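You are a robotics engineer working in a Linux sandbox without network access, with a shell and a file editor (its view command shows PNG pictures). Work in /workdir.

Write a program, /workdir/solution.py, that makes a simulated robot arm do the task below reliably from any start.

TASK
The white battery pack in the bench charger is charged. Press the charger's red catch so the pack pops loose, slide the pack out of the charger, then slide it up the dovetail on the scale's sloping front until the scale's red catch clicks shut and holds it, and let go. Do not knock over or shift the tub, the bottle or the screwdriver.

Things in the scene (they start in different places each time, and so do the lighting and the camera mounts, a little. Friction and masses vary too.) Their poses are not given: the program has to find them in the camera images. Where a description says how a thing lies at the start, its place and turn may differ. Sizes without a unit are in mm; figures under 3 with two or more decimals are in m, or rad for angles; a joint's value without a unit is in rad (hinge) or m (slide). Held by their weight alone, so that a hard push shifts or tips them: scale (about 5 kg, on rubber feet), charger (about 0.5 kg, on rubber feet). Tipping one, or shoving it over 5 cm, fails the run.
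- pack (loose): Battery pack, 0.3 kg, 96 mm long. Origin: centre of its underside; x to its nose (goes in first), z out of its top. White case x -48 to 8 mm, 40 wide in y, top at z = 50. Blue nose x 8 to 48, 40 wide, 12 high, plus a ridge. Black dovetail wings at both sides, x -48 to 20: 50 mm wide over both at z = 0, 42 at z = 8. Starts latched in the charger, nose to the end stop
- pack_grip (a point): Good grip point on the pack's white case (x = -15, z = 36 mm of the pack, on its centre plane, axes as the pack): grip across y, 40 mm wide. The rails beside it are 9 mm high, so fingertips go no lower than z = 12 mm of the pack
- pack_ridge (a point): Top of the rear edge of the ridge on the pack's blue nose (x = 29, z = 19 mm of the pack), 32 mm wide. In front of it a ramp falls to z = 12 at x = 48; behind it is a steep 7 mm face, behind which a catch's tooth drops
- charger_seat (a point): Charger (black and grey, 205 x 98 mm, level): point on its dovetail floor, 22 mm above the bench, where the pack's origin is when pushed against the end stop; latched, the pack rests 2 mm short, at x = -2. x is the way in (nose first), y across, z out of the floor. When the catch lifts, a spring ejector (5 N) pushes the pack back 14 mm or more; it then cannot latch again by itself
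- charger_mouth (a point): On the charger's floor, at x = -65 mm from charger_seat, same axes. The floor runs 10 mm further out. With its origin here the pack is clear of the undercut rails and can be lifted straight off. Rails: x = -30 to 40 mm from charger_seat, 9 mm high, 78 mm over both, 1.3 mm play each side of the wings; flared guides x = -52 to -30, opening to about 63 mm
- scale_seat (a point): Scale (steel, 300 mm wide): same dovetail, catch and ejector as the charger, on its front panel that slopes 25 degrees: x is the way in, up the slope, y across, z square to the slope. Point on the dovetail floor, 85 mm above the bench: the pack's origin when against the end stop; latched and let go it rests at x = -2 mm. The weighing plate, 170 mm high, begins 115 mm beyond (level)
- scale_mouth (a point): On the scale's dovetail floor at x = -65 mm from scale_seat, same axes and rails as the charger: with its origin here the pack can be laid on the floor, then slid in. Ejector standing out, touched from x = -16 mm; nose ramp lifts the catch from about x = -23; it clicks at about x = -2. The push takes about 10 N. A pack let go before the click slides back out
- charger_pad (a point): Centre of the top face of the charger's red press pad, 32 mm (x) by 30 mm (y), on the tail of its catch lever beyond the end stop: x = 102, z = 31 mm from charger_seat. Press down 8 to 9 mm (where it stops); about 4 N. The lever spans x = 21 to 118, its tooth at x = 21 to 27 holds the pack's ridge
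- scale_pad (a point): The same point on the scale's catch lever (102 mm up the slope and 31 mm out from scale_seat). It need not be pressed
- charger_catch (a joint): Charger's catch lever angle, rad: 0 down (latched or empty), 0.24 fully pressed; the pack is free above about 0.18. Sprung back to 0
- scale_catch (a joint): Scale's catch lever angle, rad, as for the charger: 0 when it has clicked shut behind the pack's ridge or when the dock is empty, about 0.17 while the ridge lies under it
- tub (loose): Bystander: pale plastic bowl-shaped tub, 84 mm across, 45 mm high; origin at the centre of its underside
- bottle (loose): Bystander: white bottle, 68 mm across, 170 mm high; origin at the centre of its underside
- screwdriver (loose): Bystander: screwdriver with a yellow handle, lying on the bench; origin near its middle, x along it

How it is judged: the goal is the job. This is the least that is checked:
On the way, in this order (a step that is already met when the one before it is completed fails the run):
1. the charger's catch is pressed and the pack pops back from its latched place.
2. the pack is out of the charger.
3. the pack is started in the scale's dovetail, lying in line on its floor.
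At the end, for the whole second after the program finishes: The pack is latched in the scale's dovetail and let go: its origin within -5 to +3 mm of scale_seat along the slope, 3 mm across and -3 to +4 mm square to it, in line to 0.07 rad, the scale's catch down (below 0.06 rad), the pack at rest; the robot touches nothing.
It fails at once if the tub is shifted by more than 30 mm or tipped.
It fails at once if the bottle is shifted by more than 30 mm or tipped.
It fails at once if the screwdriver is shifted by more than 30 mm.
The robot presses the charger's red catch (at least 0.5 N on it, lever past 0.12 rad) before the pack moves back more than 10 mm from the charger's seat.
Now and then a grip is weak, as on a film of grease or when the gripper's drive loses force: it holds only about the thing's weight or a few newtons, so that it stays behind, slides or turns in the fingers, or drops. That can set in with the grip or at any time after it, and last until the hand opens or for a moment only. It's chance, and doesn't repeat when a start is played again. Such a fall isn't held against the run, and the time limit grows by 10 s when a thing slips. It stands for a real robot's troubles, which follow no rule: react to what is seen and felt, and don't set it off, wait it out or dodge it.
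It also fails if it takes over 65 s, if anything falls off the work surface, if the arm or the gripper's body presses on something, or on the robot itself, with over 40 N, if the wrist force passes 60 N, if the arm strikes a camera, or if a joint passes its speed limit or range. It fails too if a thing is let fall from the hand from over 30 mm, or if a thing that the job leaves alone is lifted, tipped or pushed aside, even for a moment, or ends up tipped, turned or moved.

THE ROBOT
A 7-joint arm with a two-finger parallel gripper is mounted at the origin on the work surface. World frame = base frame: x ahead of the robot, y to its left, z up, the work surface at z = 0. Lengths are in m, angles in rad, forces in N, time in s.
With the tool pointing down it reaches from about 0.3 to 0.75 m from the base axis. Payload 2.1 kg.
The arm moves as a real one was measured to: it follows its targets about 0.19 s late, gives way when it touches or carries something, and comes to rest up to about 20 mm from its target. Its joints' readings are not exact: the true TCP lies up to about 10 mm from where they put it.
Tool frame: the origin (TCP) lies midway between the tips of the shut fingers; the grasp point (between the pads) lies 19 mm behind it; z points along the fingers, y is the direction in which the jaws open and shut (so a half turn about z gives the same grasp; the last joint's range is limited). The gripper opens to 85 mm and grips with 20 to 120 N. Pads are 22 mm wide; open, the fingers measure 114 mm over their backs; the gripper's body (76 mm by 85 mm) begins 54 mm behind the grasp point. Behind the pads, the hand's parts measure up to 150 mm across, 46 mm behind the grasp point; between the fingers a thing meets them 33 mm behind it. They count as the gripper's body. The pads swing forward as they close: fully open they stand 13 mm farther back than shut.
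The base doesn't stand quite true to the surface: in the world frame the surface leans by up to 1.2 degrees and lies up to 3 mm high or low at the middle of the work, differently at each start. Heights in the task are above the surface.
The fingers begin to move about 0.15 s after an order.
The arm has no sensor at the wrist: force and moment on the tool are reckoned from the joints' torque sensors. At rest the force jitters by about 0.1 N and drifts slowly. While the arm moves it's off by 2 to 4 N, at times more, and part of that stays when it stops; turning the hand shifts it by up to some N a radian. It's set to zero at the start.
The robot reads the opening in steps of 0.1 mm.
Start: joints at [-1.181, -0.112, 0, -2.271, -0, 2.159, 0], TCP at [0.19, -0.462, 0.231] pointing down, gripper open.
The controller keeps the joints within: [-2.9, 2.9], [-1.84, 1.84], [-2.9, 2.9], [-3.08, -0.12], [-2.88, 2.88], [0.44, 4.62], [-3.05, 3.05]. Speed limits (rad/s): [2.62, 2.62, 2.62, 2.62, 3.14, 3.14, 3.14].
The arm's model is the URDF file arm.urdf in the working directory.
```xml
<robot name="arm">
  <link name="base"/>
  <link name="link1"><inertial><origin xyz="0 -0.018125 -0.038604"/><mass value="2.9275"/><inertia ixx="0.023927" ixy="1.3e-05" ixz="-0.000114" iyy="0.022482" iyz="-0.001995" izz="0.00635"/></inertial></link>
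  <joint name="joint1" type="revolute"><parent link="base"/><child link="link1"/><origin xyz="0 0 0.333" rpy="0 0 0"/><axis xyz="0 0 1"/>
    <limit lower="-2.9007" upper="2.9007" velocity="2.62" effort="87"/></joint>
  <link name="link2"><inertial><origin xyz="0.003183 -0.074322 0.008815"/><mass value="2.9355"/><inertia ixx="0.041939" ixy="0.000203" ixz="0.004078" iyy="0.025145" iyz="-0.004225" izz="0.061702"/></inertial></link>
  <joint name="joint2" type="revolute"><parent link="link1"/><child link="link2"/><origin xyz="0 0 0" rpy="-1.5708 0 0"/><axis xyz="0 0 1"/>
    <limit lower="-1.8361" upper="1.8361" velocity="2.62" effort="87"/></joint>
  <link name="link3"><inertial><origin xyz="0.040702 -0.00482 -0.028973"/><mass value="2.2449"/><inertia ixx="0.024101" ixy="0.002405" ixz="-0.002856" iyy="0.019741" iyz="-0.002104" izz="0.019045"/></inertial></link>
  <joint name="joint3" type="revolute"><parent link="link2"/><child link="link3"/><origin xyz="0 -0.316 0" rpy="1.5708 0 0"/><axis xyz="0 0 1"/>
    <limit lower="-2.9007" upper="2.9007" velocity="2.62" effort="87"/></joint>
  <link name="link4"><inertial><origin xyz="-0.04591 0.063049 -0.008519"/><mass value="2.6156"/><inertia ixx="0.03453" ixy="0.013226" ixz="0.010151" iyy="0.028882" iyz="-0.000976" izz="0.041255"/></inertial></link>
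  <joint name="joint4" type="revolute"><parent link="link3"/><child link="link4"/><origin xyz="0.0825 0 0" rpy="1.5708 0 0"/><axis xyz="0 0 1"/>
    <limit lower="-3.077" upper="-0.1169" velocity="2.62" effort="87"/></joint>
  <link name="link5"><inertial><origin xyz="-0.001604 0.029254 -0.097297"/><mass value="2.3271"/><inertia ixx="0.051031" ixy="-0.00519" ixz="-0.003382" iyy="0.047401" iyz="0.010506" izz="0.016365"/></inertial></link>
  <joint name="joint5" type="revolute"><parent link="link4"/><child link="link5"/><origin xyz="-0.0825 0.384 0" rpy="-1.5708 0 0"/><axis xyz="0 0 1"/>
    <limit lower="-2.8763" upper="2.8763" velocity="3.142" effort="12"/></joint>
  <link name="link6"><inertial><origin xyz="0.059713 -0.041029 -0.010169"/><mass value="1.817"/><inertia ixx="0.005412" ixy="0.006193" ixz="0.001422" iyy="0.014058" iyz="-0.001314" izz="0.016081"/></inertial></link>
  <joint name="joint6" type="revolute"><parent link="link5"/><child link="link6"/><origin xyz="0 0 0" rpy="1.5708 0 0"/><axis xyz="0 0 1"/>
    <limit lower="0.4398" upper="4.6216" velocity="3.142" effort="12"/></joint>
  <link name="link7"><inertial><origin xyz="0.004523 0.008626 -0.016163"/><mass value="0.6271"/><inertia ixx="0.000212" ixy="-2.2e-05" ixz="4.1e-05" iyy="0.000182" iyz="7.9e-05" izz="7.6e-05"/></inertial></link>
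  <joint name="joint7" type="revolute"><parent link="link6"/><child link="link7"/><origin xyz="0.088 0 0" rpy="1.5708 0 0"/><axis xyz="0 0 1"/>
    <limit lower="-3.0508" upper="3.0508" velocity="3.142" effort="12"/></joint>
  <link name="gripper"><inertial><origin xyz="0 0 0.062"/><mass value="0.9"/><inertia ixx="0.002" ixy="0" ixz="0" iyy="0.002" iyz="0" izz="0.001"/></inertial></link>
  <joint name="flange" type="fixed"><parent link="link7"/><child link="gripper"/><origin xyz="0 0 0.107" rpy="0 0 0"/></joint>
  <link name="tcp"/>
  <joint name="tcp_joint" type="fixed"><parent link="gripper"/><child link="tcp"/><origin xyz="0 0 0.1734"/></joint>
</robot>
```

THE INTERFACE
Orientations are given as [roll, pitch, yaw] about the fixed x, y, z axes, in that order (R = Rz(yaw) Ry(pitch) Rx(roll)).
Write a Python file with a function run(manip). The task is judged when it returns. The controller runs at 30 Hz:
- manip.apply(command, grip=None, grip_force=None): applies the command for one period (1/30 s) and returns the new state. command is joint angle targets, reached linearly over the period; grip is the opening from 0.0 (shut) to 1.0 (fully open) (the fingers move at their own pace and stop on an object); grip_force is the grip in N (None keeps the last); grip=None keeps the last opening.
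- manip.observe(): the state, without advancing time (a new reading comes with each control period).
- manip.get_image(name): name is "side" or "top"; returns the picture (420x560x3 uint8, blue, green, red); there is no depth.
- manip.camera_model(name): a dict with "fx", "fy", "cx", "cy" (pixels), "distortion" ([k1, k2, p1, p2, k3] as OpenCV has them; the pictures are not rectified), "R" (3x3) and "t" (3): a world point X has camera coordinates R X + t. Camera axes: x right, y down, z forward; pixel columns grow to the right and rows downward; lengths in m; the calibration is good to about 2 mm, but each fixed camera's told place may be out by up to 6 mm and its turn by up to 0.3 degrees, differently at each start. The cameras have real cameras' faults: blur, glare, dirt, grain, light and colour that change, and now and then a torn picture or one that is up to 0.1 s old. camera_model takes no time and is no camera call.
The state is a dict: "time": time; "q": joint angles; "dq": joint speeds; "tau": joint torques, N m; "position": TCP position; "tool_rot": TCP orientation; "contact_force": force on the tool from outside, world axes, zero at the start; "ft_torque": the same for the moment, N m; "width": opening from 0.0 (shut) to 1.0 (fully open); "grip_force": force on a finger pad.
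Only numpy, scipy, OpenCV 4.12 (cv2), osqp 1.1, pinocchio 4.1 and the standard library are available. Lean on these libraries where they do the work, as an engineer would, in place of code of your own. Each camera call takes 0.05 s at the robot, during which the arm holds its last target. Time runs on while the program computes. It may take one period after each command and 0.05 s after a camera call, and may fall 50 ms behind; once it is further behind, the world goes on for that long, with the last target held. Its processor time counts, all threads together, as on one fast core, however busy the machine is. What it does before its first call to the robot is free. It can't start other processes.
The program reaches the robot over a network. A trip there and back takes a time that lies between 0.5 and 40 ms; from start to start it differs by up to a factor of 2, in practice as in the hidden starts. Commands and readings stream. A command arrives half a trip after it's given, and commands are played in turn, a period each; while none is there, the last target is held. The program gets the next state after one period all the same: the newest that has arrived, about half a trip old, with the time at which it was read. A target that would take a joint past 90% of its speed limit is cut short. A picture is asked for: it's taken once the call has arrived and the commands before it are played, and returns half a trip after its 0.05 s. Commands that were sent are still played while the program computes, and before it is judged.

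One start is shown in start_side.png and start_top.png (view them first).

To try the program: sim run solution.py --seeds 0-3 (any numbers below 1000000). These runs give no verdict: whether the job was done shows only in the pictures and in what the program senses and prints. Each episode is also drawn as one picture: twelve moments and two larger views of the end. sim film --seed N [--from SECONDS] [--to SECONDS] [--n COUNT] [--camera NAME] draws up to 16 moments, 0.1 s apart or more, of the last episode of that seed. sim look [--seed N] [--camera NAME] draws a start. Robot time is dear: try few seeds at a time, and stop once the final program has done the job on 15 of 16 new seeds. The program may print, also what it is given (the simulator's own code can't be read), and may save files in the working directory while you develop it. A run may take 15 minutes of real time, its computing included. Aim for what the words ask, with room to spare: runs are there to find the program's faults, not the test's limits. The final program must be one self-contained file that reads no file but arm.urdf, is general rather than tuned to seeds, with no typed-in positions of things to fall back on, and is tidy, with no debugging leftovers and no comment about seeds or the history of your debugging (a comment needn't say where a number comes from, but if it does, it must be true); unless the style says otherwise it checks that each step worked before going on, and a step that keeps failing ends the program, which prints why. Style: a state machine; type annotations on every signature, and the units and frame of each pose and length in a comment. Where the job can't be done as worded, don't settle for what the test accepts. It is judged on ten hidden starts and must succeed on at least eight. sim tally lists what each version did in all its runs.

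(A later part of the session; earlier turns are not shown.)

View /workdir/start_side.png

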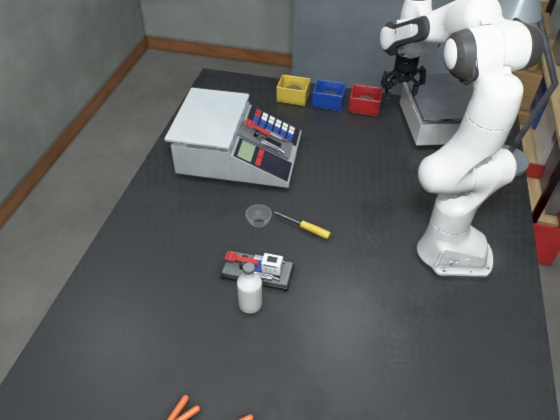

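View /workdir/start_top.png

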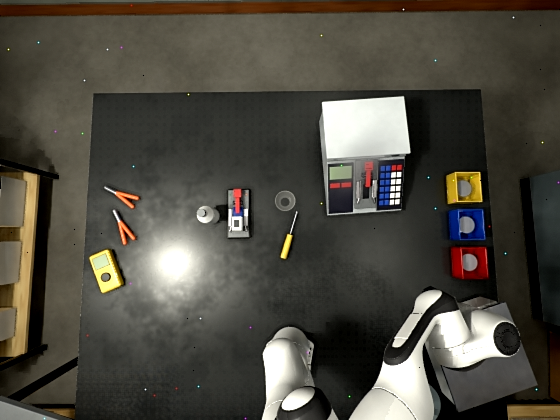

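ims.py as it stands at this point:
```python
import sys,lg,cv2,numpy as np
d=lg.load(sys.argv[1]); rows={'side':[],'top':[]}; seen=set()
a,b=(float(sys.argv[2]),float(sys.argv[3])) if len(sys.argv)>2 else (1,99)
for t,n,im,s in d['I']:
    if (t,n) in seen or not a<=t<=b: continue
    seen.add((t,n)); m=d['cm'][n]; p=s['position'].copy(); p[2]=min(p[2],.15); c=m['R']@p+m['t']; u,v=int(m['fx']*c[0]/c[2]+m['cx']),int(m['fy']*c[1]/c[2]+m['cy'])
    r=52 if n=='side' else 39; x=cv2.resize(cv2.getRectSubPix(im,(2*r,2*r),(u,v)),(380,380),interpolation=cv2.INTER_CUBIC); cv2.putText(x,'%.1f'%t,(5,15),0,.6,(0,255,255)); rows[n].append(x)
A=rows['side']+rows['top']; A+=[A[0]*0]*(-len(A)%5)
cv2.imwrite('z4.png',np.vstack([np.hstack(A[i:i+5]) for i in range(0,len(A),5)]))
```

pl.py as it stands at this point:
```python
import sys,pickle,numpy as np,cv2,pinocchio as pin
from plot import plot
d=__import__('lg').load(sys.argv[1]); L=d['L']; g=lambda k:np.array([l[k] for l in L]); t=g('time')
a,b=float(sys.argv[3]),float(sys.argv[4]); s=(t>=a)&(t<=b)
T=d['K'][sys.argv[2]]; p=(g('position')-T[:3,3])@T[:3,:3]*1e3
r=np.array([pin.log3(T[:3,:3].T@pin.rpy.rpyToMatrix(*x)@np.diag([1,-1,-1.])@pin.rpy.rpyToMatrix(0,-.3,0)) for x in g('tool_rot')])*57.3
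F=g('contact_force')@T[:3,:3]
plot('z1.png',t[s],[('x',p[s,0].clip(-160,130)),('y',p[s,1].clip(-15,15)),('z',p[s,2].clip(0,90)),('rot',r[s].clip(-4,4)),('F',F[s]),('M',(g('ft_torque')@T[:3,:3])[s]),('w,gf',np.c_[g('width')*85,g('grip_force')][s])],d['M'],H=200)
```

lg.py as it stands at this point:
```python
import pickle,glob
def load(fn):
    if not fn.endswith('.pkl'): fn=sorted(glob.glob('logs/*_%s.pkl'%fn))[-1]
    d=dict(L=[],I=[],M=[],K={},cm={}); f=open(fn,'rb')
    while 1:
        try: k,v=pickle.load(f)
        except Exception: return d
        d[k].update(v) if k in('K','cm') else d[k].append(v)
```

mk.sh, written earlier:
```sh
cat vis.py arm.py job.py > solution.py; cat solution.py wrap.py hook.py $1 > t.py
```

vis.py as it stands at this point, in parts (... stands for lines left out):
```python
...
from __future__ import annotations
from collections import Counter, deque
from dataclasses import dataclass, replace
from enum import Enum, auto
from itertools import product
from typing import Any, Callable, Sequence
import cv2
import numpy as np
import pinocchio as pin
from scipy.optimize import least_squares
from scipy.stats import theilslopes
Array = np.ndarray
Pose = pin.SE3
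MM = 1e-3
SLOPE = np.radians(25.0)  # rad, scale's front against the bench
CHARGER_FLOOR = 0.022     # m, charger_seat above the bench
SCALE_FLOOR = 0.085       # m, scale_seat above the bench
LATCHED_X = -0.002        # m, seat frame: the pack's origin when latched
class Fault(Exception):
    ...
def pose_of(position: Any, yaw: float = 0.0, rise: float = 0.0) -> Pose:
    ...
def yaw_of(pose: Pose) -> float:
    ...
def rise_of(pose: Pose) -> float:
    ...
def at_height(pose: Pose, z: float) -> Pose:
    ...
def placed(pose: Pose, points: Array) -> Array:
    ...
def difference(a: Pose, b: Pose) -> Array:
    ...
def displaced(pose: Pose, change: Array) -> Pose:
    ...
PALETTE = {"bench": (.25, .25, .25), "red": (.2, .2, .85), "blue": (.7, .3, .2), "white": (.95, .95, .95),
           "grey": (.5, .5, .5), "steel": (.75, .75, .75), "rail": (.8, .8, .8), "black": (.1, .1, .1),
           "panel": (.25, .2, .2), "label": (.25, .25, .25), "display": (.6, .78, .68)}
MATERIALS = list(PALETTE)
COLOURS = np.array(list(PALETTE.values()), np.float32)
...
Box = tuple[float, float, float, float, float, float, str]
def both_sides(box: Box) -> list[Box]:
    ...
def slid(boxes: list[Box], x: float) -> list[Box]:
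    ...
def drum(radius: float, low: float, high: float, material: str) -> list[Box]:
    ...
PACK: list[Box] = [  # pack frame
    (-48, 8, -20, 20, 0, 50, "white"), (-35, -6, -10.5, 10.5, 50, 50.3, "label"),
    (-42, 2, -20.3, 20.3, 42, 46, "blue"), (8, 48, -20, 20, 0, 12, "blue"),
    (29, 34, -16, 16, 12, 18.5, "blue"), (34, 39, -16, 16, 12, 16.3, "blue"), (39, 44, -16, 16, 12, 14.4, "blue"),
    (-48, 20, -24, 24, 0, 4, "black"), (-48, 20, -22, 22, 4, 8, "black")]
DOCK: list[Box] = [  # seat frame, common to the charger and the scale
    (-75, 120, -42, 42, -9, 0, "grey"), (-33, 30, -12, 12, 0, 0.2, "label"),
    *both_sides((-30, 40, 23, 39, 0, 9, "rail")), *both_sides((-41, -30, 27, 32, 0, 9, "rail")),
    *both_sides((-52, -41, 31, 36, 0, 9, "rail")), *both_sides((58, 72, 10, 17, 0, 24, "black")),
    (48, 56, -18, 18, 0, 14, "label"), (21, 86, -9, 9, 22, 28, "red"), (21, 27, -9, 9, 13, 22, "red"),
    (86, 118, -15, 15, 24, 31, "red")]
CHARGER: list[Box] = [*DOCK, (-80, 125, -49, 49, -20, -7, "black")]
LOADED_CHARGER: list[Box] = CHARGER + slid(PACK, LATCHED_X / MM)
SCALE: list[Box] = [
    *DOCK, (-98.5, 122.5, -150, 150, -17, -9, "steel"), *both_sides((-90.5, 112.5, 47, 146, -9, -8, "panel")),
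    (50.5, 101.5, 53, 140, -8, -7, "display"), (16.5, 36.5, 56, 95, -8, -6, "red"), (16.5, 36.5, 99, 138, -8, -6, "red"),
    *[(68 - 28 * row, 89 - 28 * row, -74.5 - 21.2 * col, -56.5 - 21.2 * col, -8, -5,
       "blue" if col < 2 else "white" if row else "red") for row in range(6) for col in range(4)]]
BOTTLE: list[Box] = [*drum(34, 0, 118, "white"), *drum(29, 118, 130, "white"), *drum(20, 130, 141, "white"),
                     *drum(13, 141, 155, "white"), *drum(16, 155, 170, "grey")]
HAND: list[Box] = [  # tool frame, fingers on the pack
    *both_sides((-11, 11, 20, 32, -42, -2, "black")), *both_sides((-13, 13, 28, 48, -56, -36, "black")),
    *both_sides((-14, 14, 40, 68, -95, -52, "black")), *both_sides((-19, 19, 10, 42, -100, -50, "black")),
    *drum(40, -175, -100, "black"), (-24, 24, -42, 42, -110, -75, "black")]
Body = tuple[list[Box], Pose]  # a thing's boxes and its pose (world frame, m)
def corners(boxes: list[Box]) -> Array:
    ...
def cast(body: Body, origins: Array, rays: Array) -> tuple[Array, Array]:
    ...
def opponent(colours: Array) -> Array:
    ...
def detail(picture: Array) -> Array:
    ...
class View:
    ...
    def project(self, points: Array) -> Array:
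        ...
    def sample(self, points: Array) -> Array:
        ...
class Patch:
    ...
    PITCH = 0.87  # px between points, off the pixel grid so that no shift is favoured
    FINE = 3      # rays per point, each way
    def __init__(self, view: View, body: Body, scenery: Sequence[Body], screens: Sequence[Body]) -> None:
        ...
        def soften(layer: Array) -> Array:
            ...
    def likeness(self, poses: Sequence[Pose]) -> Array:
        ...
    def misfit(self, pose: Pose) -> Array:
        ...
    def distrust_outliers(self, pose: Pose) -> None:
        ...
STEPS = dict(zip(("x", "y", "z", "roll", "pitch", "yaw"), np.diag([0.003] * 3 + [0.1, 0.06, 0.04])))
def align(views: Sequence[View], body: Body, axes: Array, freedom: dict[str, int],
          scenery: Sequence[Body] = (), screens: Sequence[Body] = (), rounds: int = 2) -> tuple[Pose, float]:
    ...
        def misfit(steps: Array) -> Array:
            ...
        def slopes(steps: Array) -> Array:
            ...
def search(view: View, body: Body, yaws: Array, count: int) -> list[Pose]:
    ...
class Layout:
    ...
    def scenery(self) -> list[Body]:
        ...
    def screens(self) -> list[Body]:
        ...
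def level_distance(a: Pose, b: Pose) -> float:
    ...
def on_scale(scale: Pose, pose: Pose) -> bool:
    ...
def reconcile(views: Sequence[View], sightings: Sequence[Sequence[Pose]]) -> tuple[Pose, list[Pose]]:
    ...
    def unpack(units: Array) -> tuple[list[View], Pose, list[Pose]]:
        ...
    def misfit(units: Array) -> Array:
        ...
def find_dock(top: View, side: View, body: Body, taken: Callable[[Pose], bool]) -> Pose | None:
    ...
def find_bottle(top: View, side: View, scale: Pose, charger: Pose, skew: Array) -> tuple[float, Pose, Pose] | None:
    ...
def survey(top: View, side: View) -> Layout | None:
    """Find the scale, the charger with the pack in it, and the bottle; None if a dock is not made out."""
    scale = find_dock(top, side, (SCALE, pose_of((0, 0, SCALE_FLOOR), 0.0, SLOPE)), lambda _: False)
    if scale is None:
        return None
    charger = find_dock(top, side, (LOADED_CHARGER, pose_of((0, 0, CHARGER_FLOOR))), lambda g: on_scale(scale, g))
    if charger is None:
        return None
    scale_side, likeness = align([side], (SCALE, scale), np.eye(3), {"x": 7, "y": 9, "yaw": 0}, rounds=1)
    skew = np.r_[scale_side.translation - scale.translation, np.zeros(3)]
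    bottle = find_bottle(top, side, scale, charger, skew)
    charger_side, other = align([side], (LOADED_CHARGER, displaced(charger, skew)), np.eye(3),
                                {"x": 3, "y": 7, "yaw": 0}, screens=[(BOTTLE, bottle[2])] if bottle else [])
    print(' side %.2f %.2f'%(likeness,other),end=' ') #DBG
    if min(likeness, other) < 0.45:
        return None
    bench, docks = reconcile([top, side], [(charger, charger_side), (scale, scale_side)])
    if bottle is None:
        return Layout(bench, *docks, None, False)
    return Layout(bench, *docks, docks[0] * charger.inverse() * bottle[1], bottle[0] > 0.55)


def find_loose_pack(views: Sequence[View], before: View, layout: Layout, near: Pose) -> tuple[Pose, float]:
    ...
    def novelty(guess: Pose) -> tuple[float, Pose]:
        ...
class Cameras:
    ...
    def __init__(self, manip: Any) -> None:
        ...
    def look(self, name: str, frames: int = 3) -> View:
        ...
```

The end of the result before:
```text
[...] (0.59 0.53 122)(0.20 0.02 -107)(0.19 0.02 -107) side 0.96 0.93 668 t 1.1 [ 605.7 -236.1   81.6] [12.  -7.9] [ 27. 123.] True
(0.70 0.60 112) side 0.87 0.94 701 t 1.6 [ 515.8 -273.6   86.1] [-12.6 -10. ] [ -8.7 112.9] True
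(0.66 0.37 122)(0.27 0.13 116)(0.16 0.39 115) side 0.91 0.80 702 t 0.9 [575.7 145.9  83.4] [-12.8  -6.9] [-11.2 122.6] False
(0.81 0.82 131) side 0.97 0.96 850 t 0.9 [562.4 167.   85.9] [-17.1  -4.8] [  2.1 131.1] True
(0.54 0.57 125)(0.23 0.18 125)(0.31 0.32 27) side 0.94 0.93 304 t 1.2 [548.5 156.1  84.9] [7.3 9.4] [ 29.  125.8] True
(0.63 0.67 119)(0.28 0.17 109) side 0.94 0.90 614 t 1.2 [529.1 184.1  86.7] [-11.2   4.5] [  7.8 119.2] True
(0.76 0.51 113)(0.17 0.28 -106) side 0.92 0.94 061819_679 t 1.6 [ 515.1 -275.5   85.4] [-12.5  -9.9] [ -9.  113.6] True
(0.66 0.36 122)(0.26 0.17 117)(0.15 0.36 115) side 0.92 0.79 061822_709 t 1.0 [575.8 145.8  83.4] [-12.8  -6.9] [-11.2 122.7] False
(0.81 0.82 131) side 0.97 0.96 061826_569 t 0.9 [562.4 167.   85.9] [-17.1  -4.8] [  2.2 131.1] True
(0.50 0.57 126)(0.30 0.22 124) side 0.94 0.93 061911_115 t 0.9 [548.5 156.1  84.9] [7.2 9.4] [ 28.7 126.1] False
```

```bash
cd /workdir; sed -i '/#DBG/d; s/bottle\[0\] > 0.55/bottle[0] > 0.5/' vis.py; sh mk.sh; sim run t.py --seeds 8,11,12,15 | grep -v drawn
```

```text
seed 8: ran (49.05 s, 2.6 s of it while the program computed)
  peaks (forces smoothed over 0.04 s; joint_speed as a share of its limit): {'wrist_N': 18.84, 'joint_speed': 0.48}
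  printed:
    logs/062901_526.pkl
     C [486.7 150.3  22. ] S [ 548.5 -305.    85.5] bottle [-13.9 123.  -22. ] True
      9.1 press      off [0. 0. 4.] grip [0. 0. 0.] 0.0 held [-46.7  -7.8  76.1] <0.90 [-17.9   0.    0. ] -0.0>
     13.2 grasp      off [-0.2 -2.8  4.1] grip [-0.  -0.   1.2] 0.0 held [-47.9   0.   -0. ] 
     14.2 slide_out  off [-0.2 -2.8  4.1] grip [ 0.5 -0.   1.2] 0.0 held [-68.1  -0.2  -0.1] <0.73 [-18.5  -0.    0. ] -0.0>
     15.6 lift       off [-0.2 -2.8  4.1] grip [ 0.5 -0.   1.1] 0.0 held [-70.7  -0.9  46.9] <0.85 [-2.5 -0.   6.1] -4.3>
     18.9 carry      off [-0.2 -2.8  4.1] grip [ 0.5 -0.   1.1] 0.0 held [-149.3   -0.4   46.5] <0.90 [ 0.  -0.   1.6] -2.1>
     23.4 lay        off [-0.1 -3.   4.1] grip [-2.1 -0.   0.7] -0.0 held [-103.2   -0.2   -1.4] <0.87 [ 2.2 -0.8  0. ] -1.6>
     25.3 feed       off [-0.1 -3.   4.1] grip [-1.4 -0.   1.5] -1.1 held [-61.9  -0.4   0.8] 
    29.3 s: the pack slipped on the way in; next WITHDRAW
     29.3 slide_in   off [-0.1 -3.   4.1] grip [-1.4 -0.   1.5] -1.1 held [13.9  1.4 -7.3] <0.43 [-7.7  0.   0. ] 0.0>
    31.1 s: the pack is fast in the dovetail; next RELEASE
     31.1 withdraw   off [-0.1 -3.   4.1] grip [-1.4 -0.   1.5] -1.1 held [12.2  1.7 -7.3] 
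    32.5 s: the pack is not seen at the scale's seat; next FIND_PACK
     32.5 release    off [-0.1 -3.   4.1] grip [-1.4 -0.   1.5] -1.1 held [33.4  0.6 78.7] <0.44 [28.2  0.   0. ] 0.0>
    34.7 s: no upright pack is made out; next FIND_PACK
     34.7 find_pack  off [-0.1 -3.   4.1] grip [-1.4 -0.   1.5] -1.1 held [-305.7  -59.9  341.6] <0.41 [5.6 0.  0. ] -0.0> <0.34 [33.5  0.   0. ] 0.0> <0.41 [-3.7 -2.1  0. ] 0.0> <0.51 [-0.1 -0.1  0. ] 0.0> <0.49 [3.9 4.4 0. ] 0.0> <0.52 [ 3.4 -6.   0. ] 0.0> <0.20 [-0.5 -6.3  0. ] 0.0> <0.50 [-2.5 -6.3  0. ] 0.0> <0.36 [-2.4  4.  20.9] 3.1> <0.37 [ 2.4 -1.9 -0.4] 3.3>
    37.6 s: no upright pack is made out; next FIND_PACK
     37.6 find_pack  off [-0.1 -3.   4.1] grip [-1.4 -0.   1.5] -1.1 held [-584.9    2.2  471. ] <0.44 [ 5.2  0.  -0. ] -0.0> <0.34 [33.5  0.   0. ] 0.0>
    39.9 s: no upright pack is made out; next FIND_PACK
     39.9 find_pack  off [-0.1 -3.   4.1] grip [-1.4 -0.   1.5] -1.1 held [-750.5  252.6  549.5] <0.44 [5.1 0.  0. ] -0.0> <0.34 [33.5  0.   0. ] 0.0>
    42.2 s: no upright pack is made out; next FIND_PACK
     42.2 find_pack  off [-0.1 -3.   4.1] grip [-1.4 -0.   1.5] -1.1 held [-718.1  556.9  534.7] <0.44 [5.2 0.  0. ] -0.0> <0.33 [33.5  0.   0. ] 0.0>
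    47.1 s: no upright pack is made out; next FIND_PACK
     47.1 find_pack  off [-0.1 -3.   4.1] grip [-1.4 -0.   1.5] -1.1 held [-546.9  731.2  451.7] <0.45 [5.3 0.  0. ] -0.0> <0.34 [33.4  0.   0. ] 0.0>
    Stopped: FIND_PACK keeps failing; last trouble: no upright pack is made out
seed 11: ran (33.15 s, 1.66 s of it while the program computed)
  peaks (forces smoothed over 0.04 s; joint_speed as a share of its limit): {'wrist_N': 19.53, 'joint_speed': 0.52}
  printed:
    logs/062902_679.pkl
     C [427.2 267.7  21.4] S [ 515.1 -275.5   85.4] bottle [ -9.  113.6 -22. ] True
     10.2 press      off [0.  0.  0.7] grip [0. 0. 0.] 0.0 held [-41.8  -8.9  75.8] <0.95 [-13.4  -0.    0. ] 0.0>
     14.4 grasp      off [-0.8 -3.5  0.7] grip [-0.2  0.   2.2] 0.0 held [-43.4  -0.   -0. ] 
     15.5 slide_out  off [-0.8 -3.5  0.7] grip [0.3 0.  2.2] 0.0 held [-67.3  -0.9  -0.4] <0.73 [-18.5   0.   -0. ] 0.0>
     16.8 lift       off [-0.8 -3.5  0.7] grip [0.3 0.  2.2] 0.0 held [-69.3  -2.   46.2] <0.85 [-0.8 -0.   5.4] -1.0>
     20.3 carry      off [-0.8 -3.5  0.7] grip [0.3 0.  2.2] 0.0 held [-149.     0.4   47.4] <0.90 [-0.3 -0.  -2. ] 0.3>
     23.7 lay        off [-1.1 -5.1  0.7] grip [-1.9  0.   3.8] 0.0 held [-103.6    1.5   -1.2] <0.86 [2.1 1.2 0. ] -0.9>
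     25.6 feed       off [-1.1 -5.1  0.7] grip [-1.   0.   5.3] -1.2 held [-61.1  -0.6   0.9] 
     28.8 slide_in   off [-1.1 -5.1  0.7] grip [-1.   0.   5.3] -1.2 held [-3.   1.   2.1] 
     30.3 test_latch off [-1.1 -5.1  0.7] grip [-1.   0.   5.3] -1.2 held [-4.6  1.1  1.7] 
     31.6 release    off [-1.1 -5.1  0.7] grip [-1.   0.   5.3] -1.2 held [25.9  0.2 85.3] <0.84 [12.8 -0.   0. ] -0.0>
    The pack is latched in the scale.
seed 12: ran (31.9 s, 1.36 s of it while the program computed)
  peaks (forces smoothed over 0.04 s; joint_speed as a share of its limit): {'wrist_N': 20.33, 'joint_speed': 0.47}
  printed:
    logs/062902_709.pkl
     C [ 482.5 -298.7   24.8] S [575.8 145.8  83.4] bottle [-11.2 122.7 -22. ] True
      8.0 press      off [0.  0.  7.6] grip [0. 0. 0.] 0.0 held [-35.7  -8.2  75.7] <0.79 [-8. -0.  0.] -0.0>
     12.3 grasp      off [-1.8 -8.1  7.7] grip [0.  0.  0.6] 0.0 held [-38.  -0.   0.] 
     13.5 slide_out  off [-1.8 -8.1  7.7] grip [0.1 0.  0.6] 0.0 held [-66.4   0.3  -0.7] <0.78 [-18.   0.  -0.] -0.0>
     14.9 lift       off [-1.8 -8.1  7.7] grip [0.1 0.  0.6] 0.0 held [-69.   -0.9  46.4] <0.79 [ 1.5  0.  -0.3] 1.0> <0.79 [ 1.5  0.  -0.3] 1.0>
     18.7 carry      off [-1.8 -8.1  7.7] grip [ 0.1  0.  -1.7] 0.0 held [-150.8   -0.8   50.2] <0.66 [-3.1 -0.   8.3] 2.6> <0.66 [-3.1 -0.   8.3] 2.6>
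     22.4 lay        off [-1.2 -3.3  7.6] grip [ 3.4  0.  -1.7] -0.0 held [-108.9   -3.8   -1.1] <0.73 [-3.1 -3.9  0. ] 2.5>
     24.5 feed       off [-1.2 -3.3  7.6] grip [ 4.2  0.  -0.5] -1.3 held [-61.    0.5   1.5] 
     27.6 slide_in   off [-1.2 -3.3  7.6] grip [ 4.2  0.  -0.5] -1.3 held [-0.5 -1.   3.9] 
     29.0 test_latch off [-1.2 -3.3  7.6] grip [ 4.2  0.  -0.5] -1.3 held [-2.1 -1.   3.3] 
     30.4 release    off [-1.2 -3.3  7.6] grip [ 4.2  0.  -0.5] -1.3 held [27.  -0.7 87. ] <0.84 [12.3 -0.   0. ] -0.0>
    The pack is latched in the scale.
seed 15: ran (31.2 s, 0.73 s of it while the program computed)
  peaks (forces smoothed over 0.04 s; joint_speed as a share of its limit): {'wrist_N': 21.26, 'joint_speed': 0.53}
  printed:
    logs/062902_122.pkl
     C [ 448.2 -285.5   19.4] S [529.  184.1  86.7] bottle [  7.8 119.2 -22. ] True
      8.3 press      off [0.  0.  0.7] grip [0. 0. 0.] 0.0 held [-39.8  -6.9  75.8] <0.88 [-12.  -0.  -0.] 0.0>
     12.6 grasp      off [-1.6 -7.8  0.7] grip [-0.3 -0.   0.8] -0.0 held [-42.   0.   0.] 
     13.7 slide_out  off [-1.6 -7.8  0.7] grip [-1.  -0.   0.8] -0.0 held [-66.1  -2.   -0.2] <0.86 [-17.2  -0.   -0. ] 0.0>
     15.1 lift       off [-1.6 -7.8  0.7] grip [-1.  -0.   0.8] -0.0 held [-69.6  -1.8  46.3] <0.88 [ 0.2 -0.  -1.2] 0.9>
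     18.3 carry      off [-1.6 -7.8  0.7] grip [-1.  -0.  -1.6] -0.0 held [-149.9   -1.1   50.5] <0.91 [-1.2 -0.   8.4] 3.2>
     21.9 lay        off [-2.  -2.   0.7] grip [ 2.  -0.  -1.7] 0.0 held [-108.2   -4.5   -1.4] <0.91 [-2.3 -4.4  0. ] 3.5>
     23.9 feed       off [-2.  -2.   0.7] grip [ 2.6 -0.  -1. ] -0.9 held [-61.    1.1   1.1] 
     27.0 slide_in   off [-2.  -2.   0.7] grip [ 2.6 -0.  -1. ] -0.9 held [ 0.8 -3.3  3.2] 
     28.3 test_latch off [-2.  -2.   0.7] grip [ 2.6 -0.  -1. ] -0.9 held [-0.8 -3.5  2.9] 
     29.7 release    off [-2.  -2.   0.7] grip [ 2.6 -0.  -1. ] -0.9 held [27.4 -3.3 86.6] <0.82 [13.3 -0.   0. ] 0.0>
    The pack is latched in the scale.
4 run
```

```bash
cd /workdir; python3 ims.py 526 18 36; python3 pl.py 526 S 18 33
```

View /workdir/z4.png

View /workdir/z1.png

```bash
cd /workdir; cp $(ls -t pics/film_*_8.png | head -1) z2.png
```

View /workdir/z2.png

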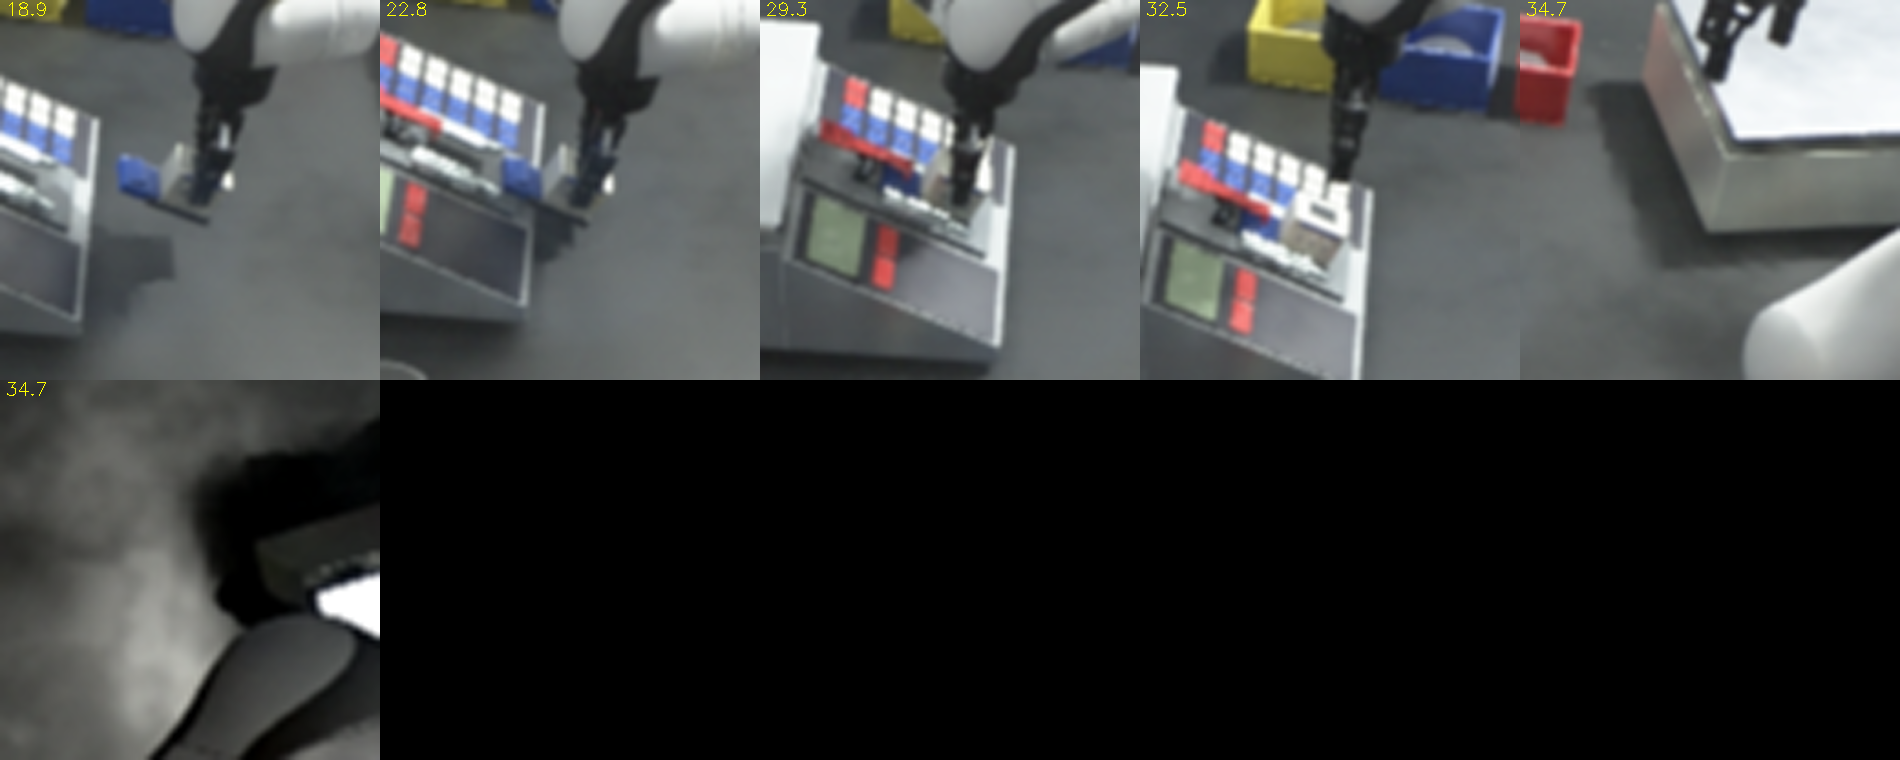

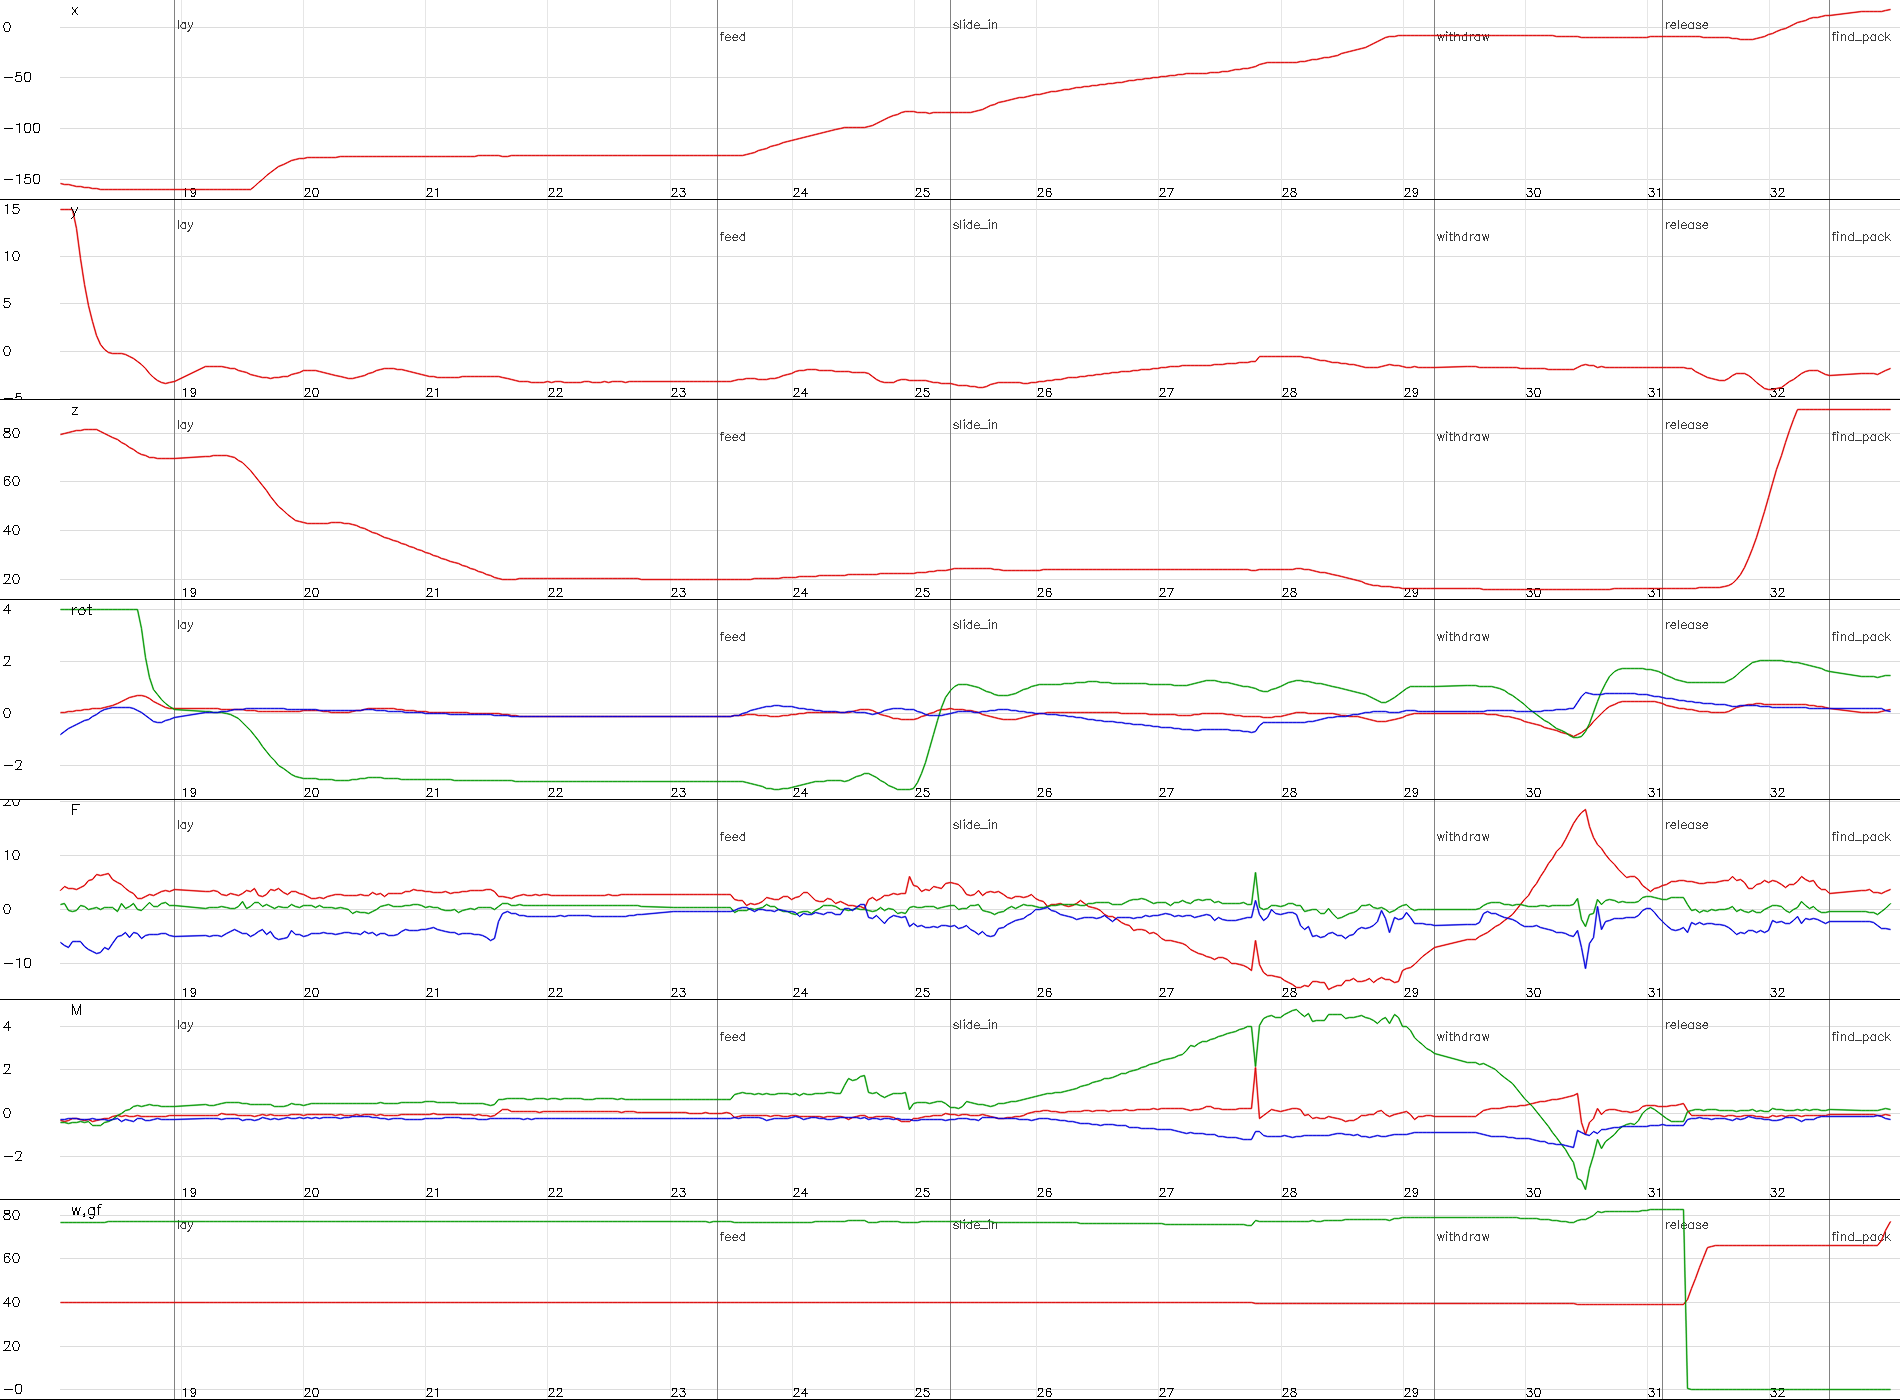

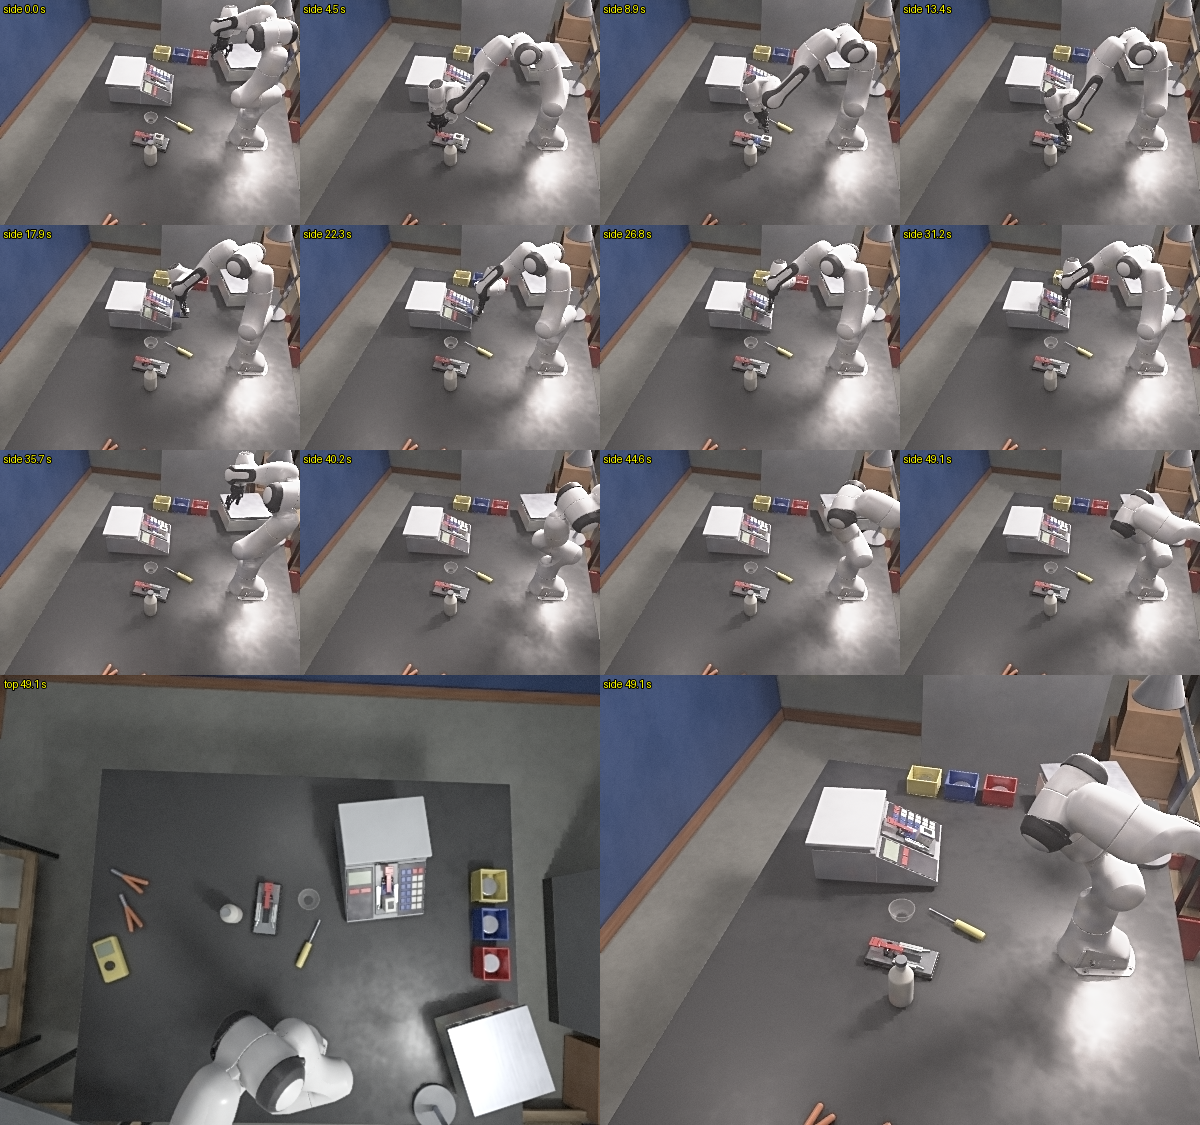

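```bash
cd /workdir; python3 - <<'E'
import lg,glob,numpy as np
np.set_printoptions(precision=1,suppress=True,linewidth=250)
for f in sorted(glob.glob('logs/0629*.pkl'))+['logs/061557_298.pkl']:
    d=lg.load(f); M={}
    for t,n in d['M']: M.setdefault(n,t)
    T=d['K']['C']; L=[l for l in d['L'] if M['slide_out']-1.7<l['time']<M['slide_out']+.05][::2]
    g=lambda k:np.array([l[k] for l in L]); p=g('position')@T[:3,:3]*1e3; F=g('contact_force')@T[:3,:3]; F-=F[0]; p-=p[0]
    print(f); 
    for n,v in(('w',g('width')*85),('g',g('g')*85),('pad',g('grip_force')),('Fy',F[:,1]),('Fz',F[:,2]),('y',p[:,1])): print('%4s'%n,' '.join('%5.1f'%x for x in v))
E
```

```text
logs/062901_526.pkl
   w  79.2  77.2  75.2  73.2  71.2  69.2  67.2  65.2  63.2  61.2  59.3  57.2  55.2  53.2  51.2  49.3  47.2  45.3  43.2  41.5  40.3  40.1  40.1  40.1  40.1  40.1
   g  74.0  72.0  70.0  68.0  66.0  64.0  62.0  60.0  58.0  56.0  54.0  52.0  50.0  48.0  46.0  44.0  42.0  40.0  38.0  36.0   0.0   0.0   0.0   0.0   0.0   0.0
 pad   0.0   0.0   0.0   0.0   0.0   0.0   0.0   0.0   0.0   0.2   0.0   0.2   1.2   0.9   1.1   1.3   1.4   1.7   1.9  22.7  62.9  76.3  76.3  76.3  76.3  76.3
  Fy   0.0  -0.0  -0.0   0.0   0.0  -0.0  -0.2  -0.2  -0.2   0.1   0.2   0.3   2.0   1.3   1.8   1.9   2.0   2.4   2.6   1.1   1.4   2.0   1.9   1.9   1.8   1.7
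  Fz   0.0  -0.1   0.0   0.0  -0.0   0.1   0.1  -0.0  -0.0   0.5   0.2   0.6   2.7   2.1   2.4   2.6   2.7   3.4   3.4   5.7   5.0   4.4   4.4   4.4   4.4   4.3
   y   0.0  -0.0  -0.0  -0.0  -0.0   0.0  -0.0  -0.0  -0.0  -0.0  -0.0   0.0   0.1   0.6   1.1   1.5   2.1   2.7   3.6   4.3   4.6   4.7   4.7   4.7   4.7   4.7
logs/062902_122.pkl
   w  77.1  75.2  73.1  71.1  69.1  67.1  65.2  63.1  61.1  59.1  57.1  55.2  53.1  51.1  49.1  47.1  45.2  43.1  41.1  39.7  38.9  38.9  38.9  38.9  38.9  38.9
   g  72.0  70.0  68.0  66.0  64.0  62.0  60.0  58.0  56.0  54.0  52.0  50.0  48.0  46.0  44.0  42.0  40.0  38.0  36.0  34.0   0.0   0.0   0.0   0.0   0.0   0.0
 pad   0.0   0.0   0.0   0.0   0.0   0.0   0.0   0.0   0.0   0.0   0.0   0.0   0.0   0.0   0.0   0.2   0.3   0.7   0.5  35.2  79.0  78.9  78.9  78.9  78.9  78.9
  Fy   0.0   0.0  -0.1  -0.1  -0.2  -0.3  -0.3  -0.4  -0.4  -0.4  -0.4  -0.4  -0.3  -0.4  -0.4  -1.0  -1.4  -2.0  -2.3  -2.5  -2.2  -2.2  -2.0  -1.7  -1.6  -1.5
  Fz   0.0   0.1   0.1   0.1   0.1   0.2   0.2   0.2   0.1   0.2   0.2   0.3   0.2   0.2   0.2   1.0   0.9   1.9   1.5   0.5   3.0   3.2   3.4   3.4   3.5   3.5
   y   0.0  -0.0  -0.0  -0.0   0.0  -0.0  -0.0   0.0   0.0   0.0   0.0   0.0   0.0   0.1   0.1   0.0  -0.1  -0.3  -1.0  -1.4  -1.5  -1.5  -1.5  -1.5  -1.5  -1.5
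logs/062902_679.pkl
   w  78.2  76.1  74.1  72.1  70.1  68.2  66.1  64.1  62.1  60.1  58.0  56.1  54.1  52.1  50.1  48.2  46.1  44.1  42.2  40.5  39.4  39.0  39.0  39.0  39.0  39.0
   g  73.0  71.0  69.0  67.0  65.0  63.0  61.0  59.0  57.0  55.0  53.0  51.0  49.0  47.0  45.0  43.0  41.0  39.0  37.0  35.0   0.0   0.0   0.0   0.0   0.0   0.0
 pad   0.0   0.0   0.0   0.0   0.0   0.0   0.0   0.0   0.0   0.0   0.0   0.5   0.4   1.1   0.7   1.0   0.9   1.1   1.1  19.7  64.1  78.4  78.3  78.3  78.3  78.3
  Fy   0.0  -0.0   0.1   0.1   0.1   0.1   0.2   0.3   0.3   0.3   0.2   1.3   1.0   2.4   1.7   1.8   1.9   2.1   2.4   1.3   1.5   1.5   1.4   1.1   1.0   0.9
  Fz   0.0   0.1   0.0  -0.1  -0.2  -0.1  -0.1  -0.1  -0.1  -0.2  -0.2   0.4   0.4   1.6   1.1   1.3   0.4  -0.2  -0.4   0.5   1.9   3.6   3.7   4.0   4.2   4.5
   y   0.0  -0.0  -0.0  -0.0  -0.0  -0.0  -0.0  -0.0  -0.0  -0.0  -0.0   0.0   0.0   0.3   1.0   1.6   2.4   3.3   4.1   4.8   5.0   5.1   5.1   5.1   5.1   5.1
logs/062902_709.pkl
   w  77.1  75.2  73.1  71.1  69.1  67.1  65.2  63.1  61.1  59.1  57.1  55.2  53.1  51.1  49.1  47.1  45.2  43.1  41.1  39.6  38.8  38.8  38.8  38.8  38.8  38.8
   g  72.0  70.0  68.0  66.0  64.0  62.0  60.0  58.0  56.0  54.0  52.0  50.0  48.0  46.0  44.0  42.0  40.0  38.0  36.0  34.0   0.0   0.0   0.0   0.0   0.0   0.0
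 pad   0.0   0.0   0.0   0.0   0.0   0.0   0.0   0.0   0.0   0.0   0.0   0.0   0.0   0.0   0.0   0.0   0.0   0.3   0.1  28.6  79.8  79.7  79.7  79.7  79.7  79.7
  Fy   0.0  -0.1  -0.3  -0.3  -0.4  -0.5  -0.6  -0.5  -0.5  -0.6  -0.7  -0.8  -0.8  -0.8  -0.7  -0.8  -0.6  -1.3  -1.3  -1.4  -0.7  -0.7  -0.8  -0.8  -0.8  -0.8
  Fz   0.0   0.1   0.2   0.2   0.2   0.2   0.2   0.1   0.1  -0.0   0.1   0.2   0.2   0.3   0.4   0.4   0.3   1.7   1.3  -0.8   1.5   2.5   2.5   2.5   2.5   2.5
   y   0.0   0.0   0.0   0.0   0.0   0.0   0.0   0.0   0.0   0.0   0.0   0.0   0.0   0.1   0.1   0.1   0.1   0.0  -0.2  -0.3  -0.4  -0.4  -0.4  -0.4  -0.4  -0.4
logs/061557_298.pkl
   w  80.1  78.2  76.1  74.1  72.1  70.1  68.2  66.1  64.1  62.1  60.1  58.2  56.1  54.1  52.1  50.1  48.2  46.1  44.2  42.5  41.3  40.9  40.9  40.9  40.9  40.9
   g  75.0  73.0  71.0  69.0  67.0  65.0  63.0  61.0  59.0  57.0  55.0  53.0  51.0  49.0  47.0  45.0  43.0  41.0  39.0  37.0   0.0   0.0   0.0   0.0   0.0   0.0
 pad   0.0   0.0   0.0   0.0   0.0   0.0   0.0   0.1   0.2   0.3   0.5   0.7   0.9   1.0   1.2   1.6   1.4   1.4   1.5  22.6  59.6  75.2  75.3  75.4  75.3  75.2
  Fy   0.0  -0.2  -0.1  -0.2  -0.4  -0.8  -0.3  -0.1  -0.4  -0.7  -1.1  -0.7  -0.7  -0.5  -0.9  -1.8  -1.7  -1.4  -1.3  -2.1  -1.9  -2.5  -2.5  -2.4  -2.0  -1.3
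  Fz   0.0   0.1   0.0   0.1   0.1   0.2  -0.1   0.1   0.6   0.6   1.6   2.4   2.8   3.2   3.6   4.5   3.8   3.7   3.8   4.3   4.8   4.8   4.3   3.7   4.6   5.2
   y   0.0   0.0   0.0  -0.0   0.0  -0.1  -0.3  -0.5  -1.1  -1.7  -2.4  -3.0  -3.6  -4.2  -4.8  -5.3  -5.9  -6.2  -6.4  -6.7  -7.0  -7.1  -7.1  -7.2  -7.3  -7.4
```

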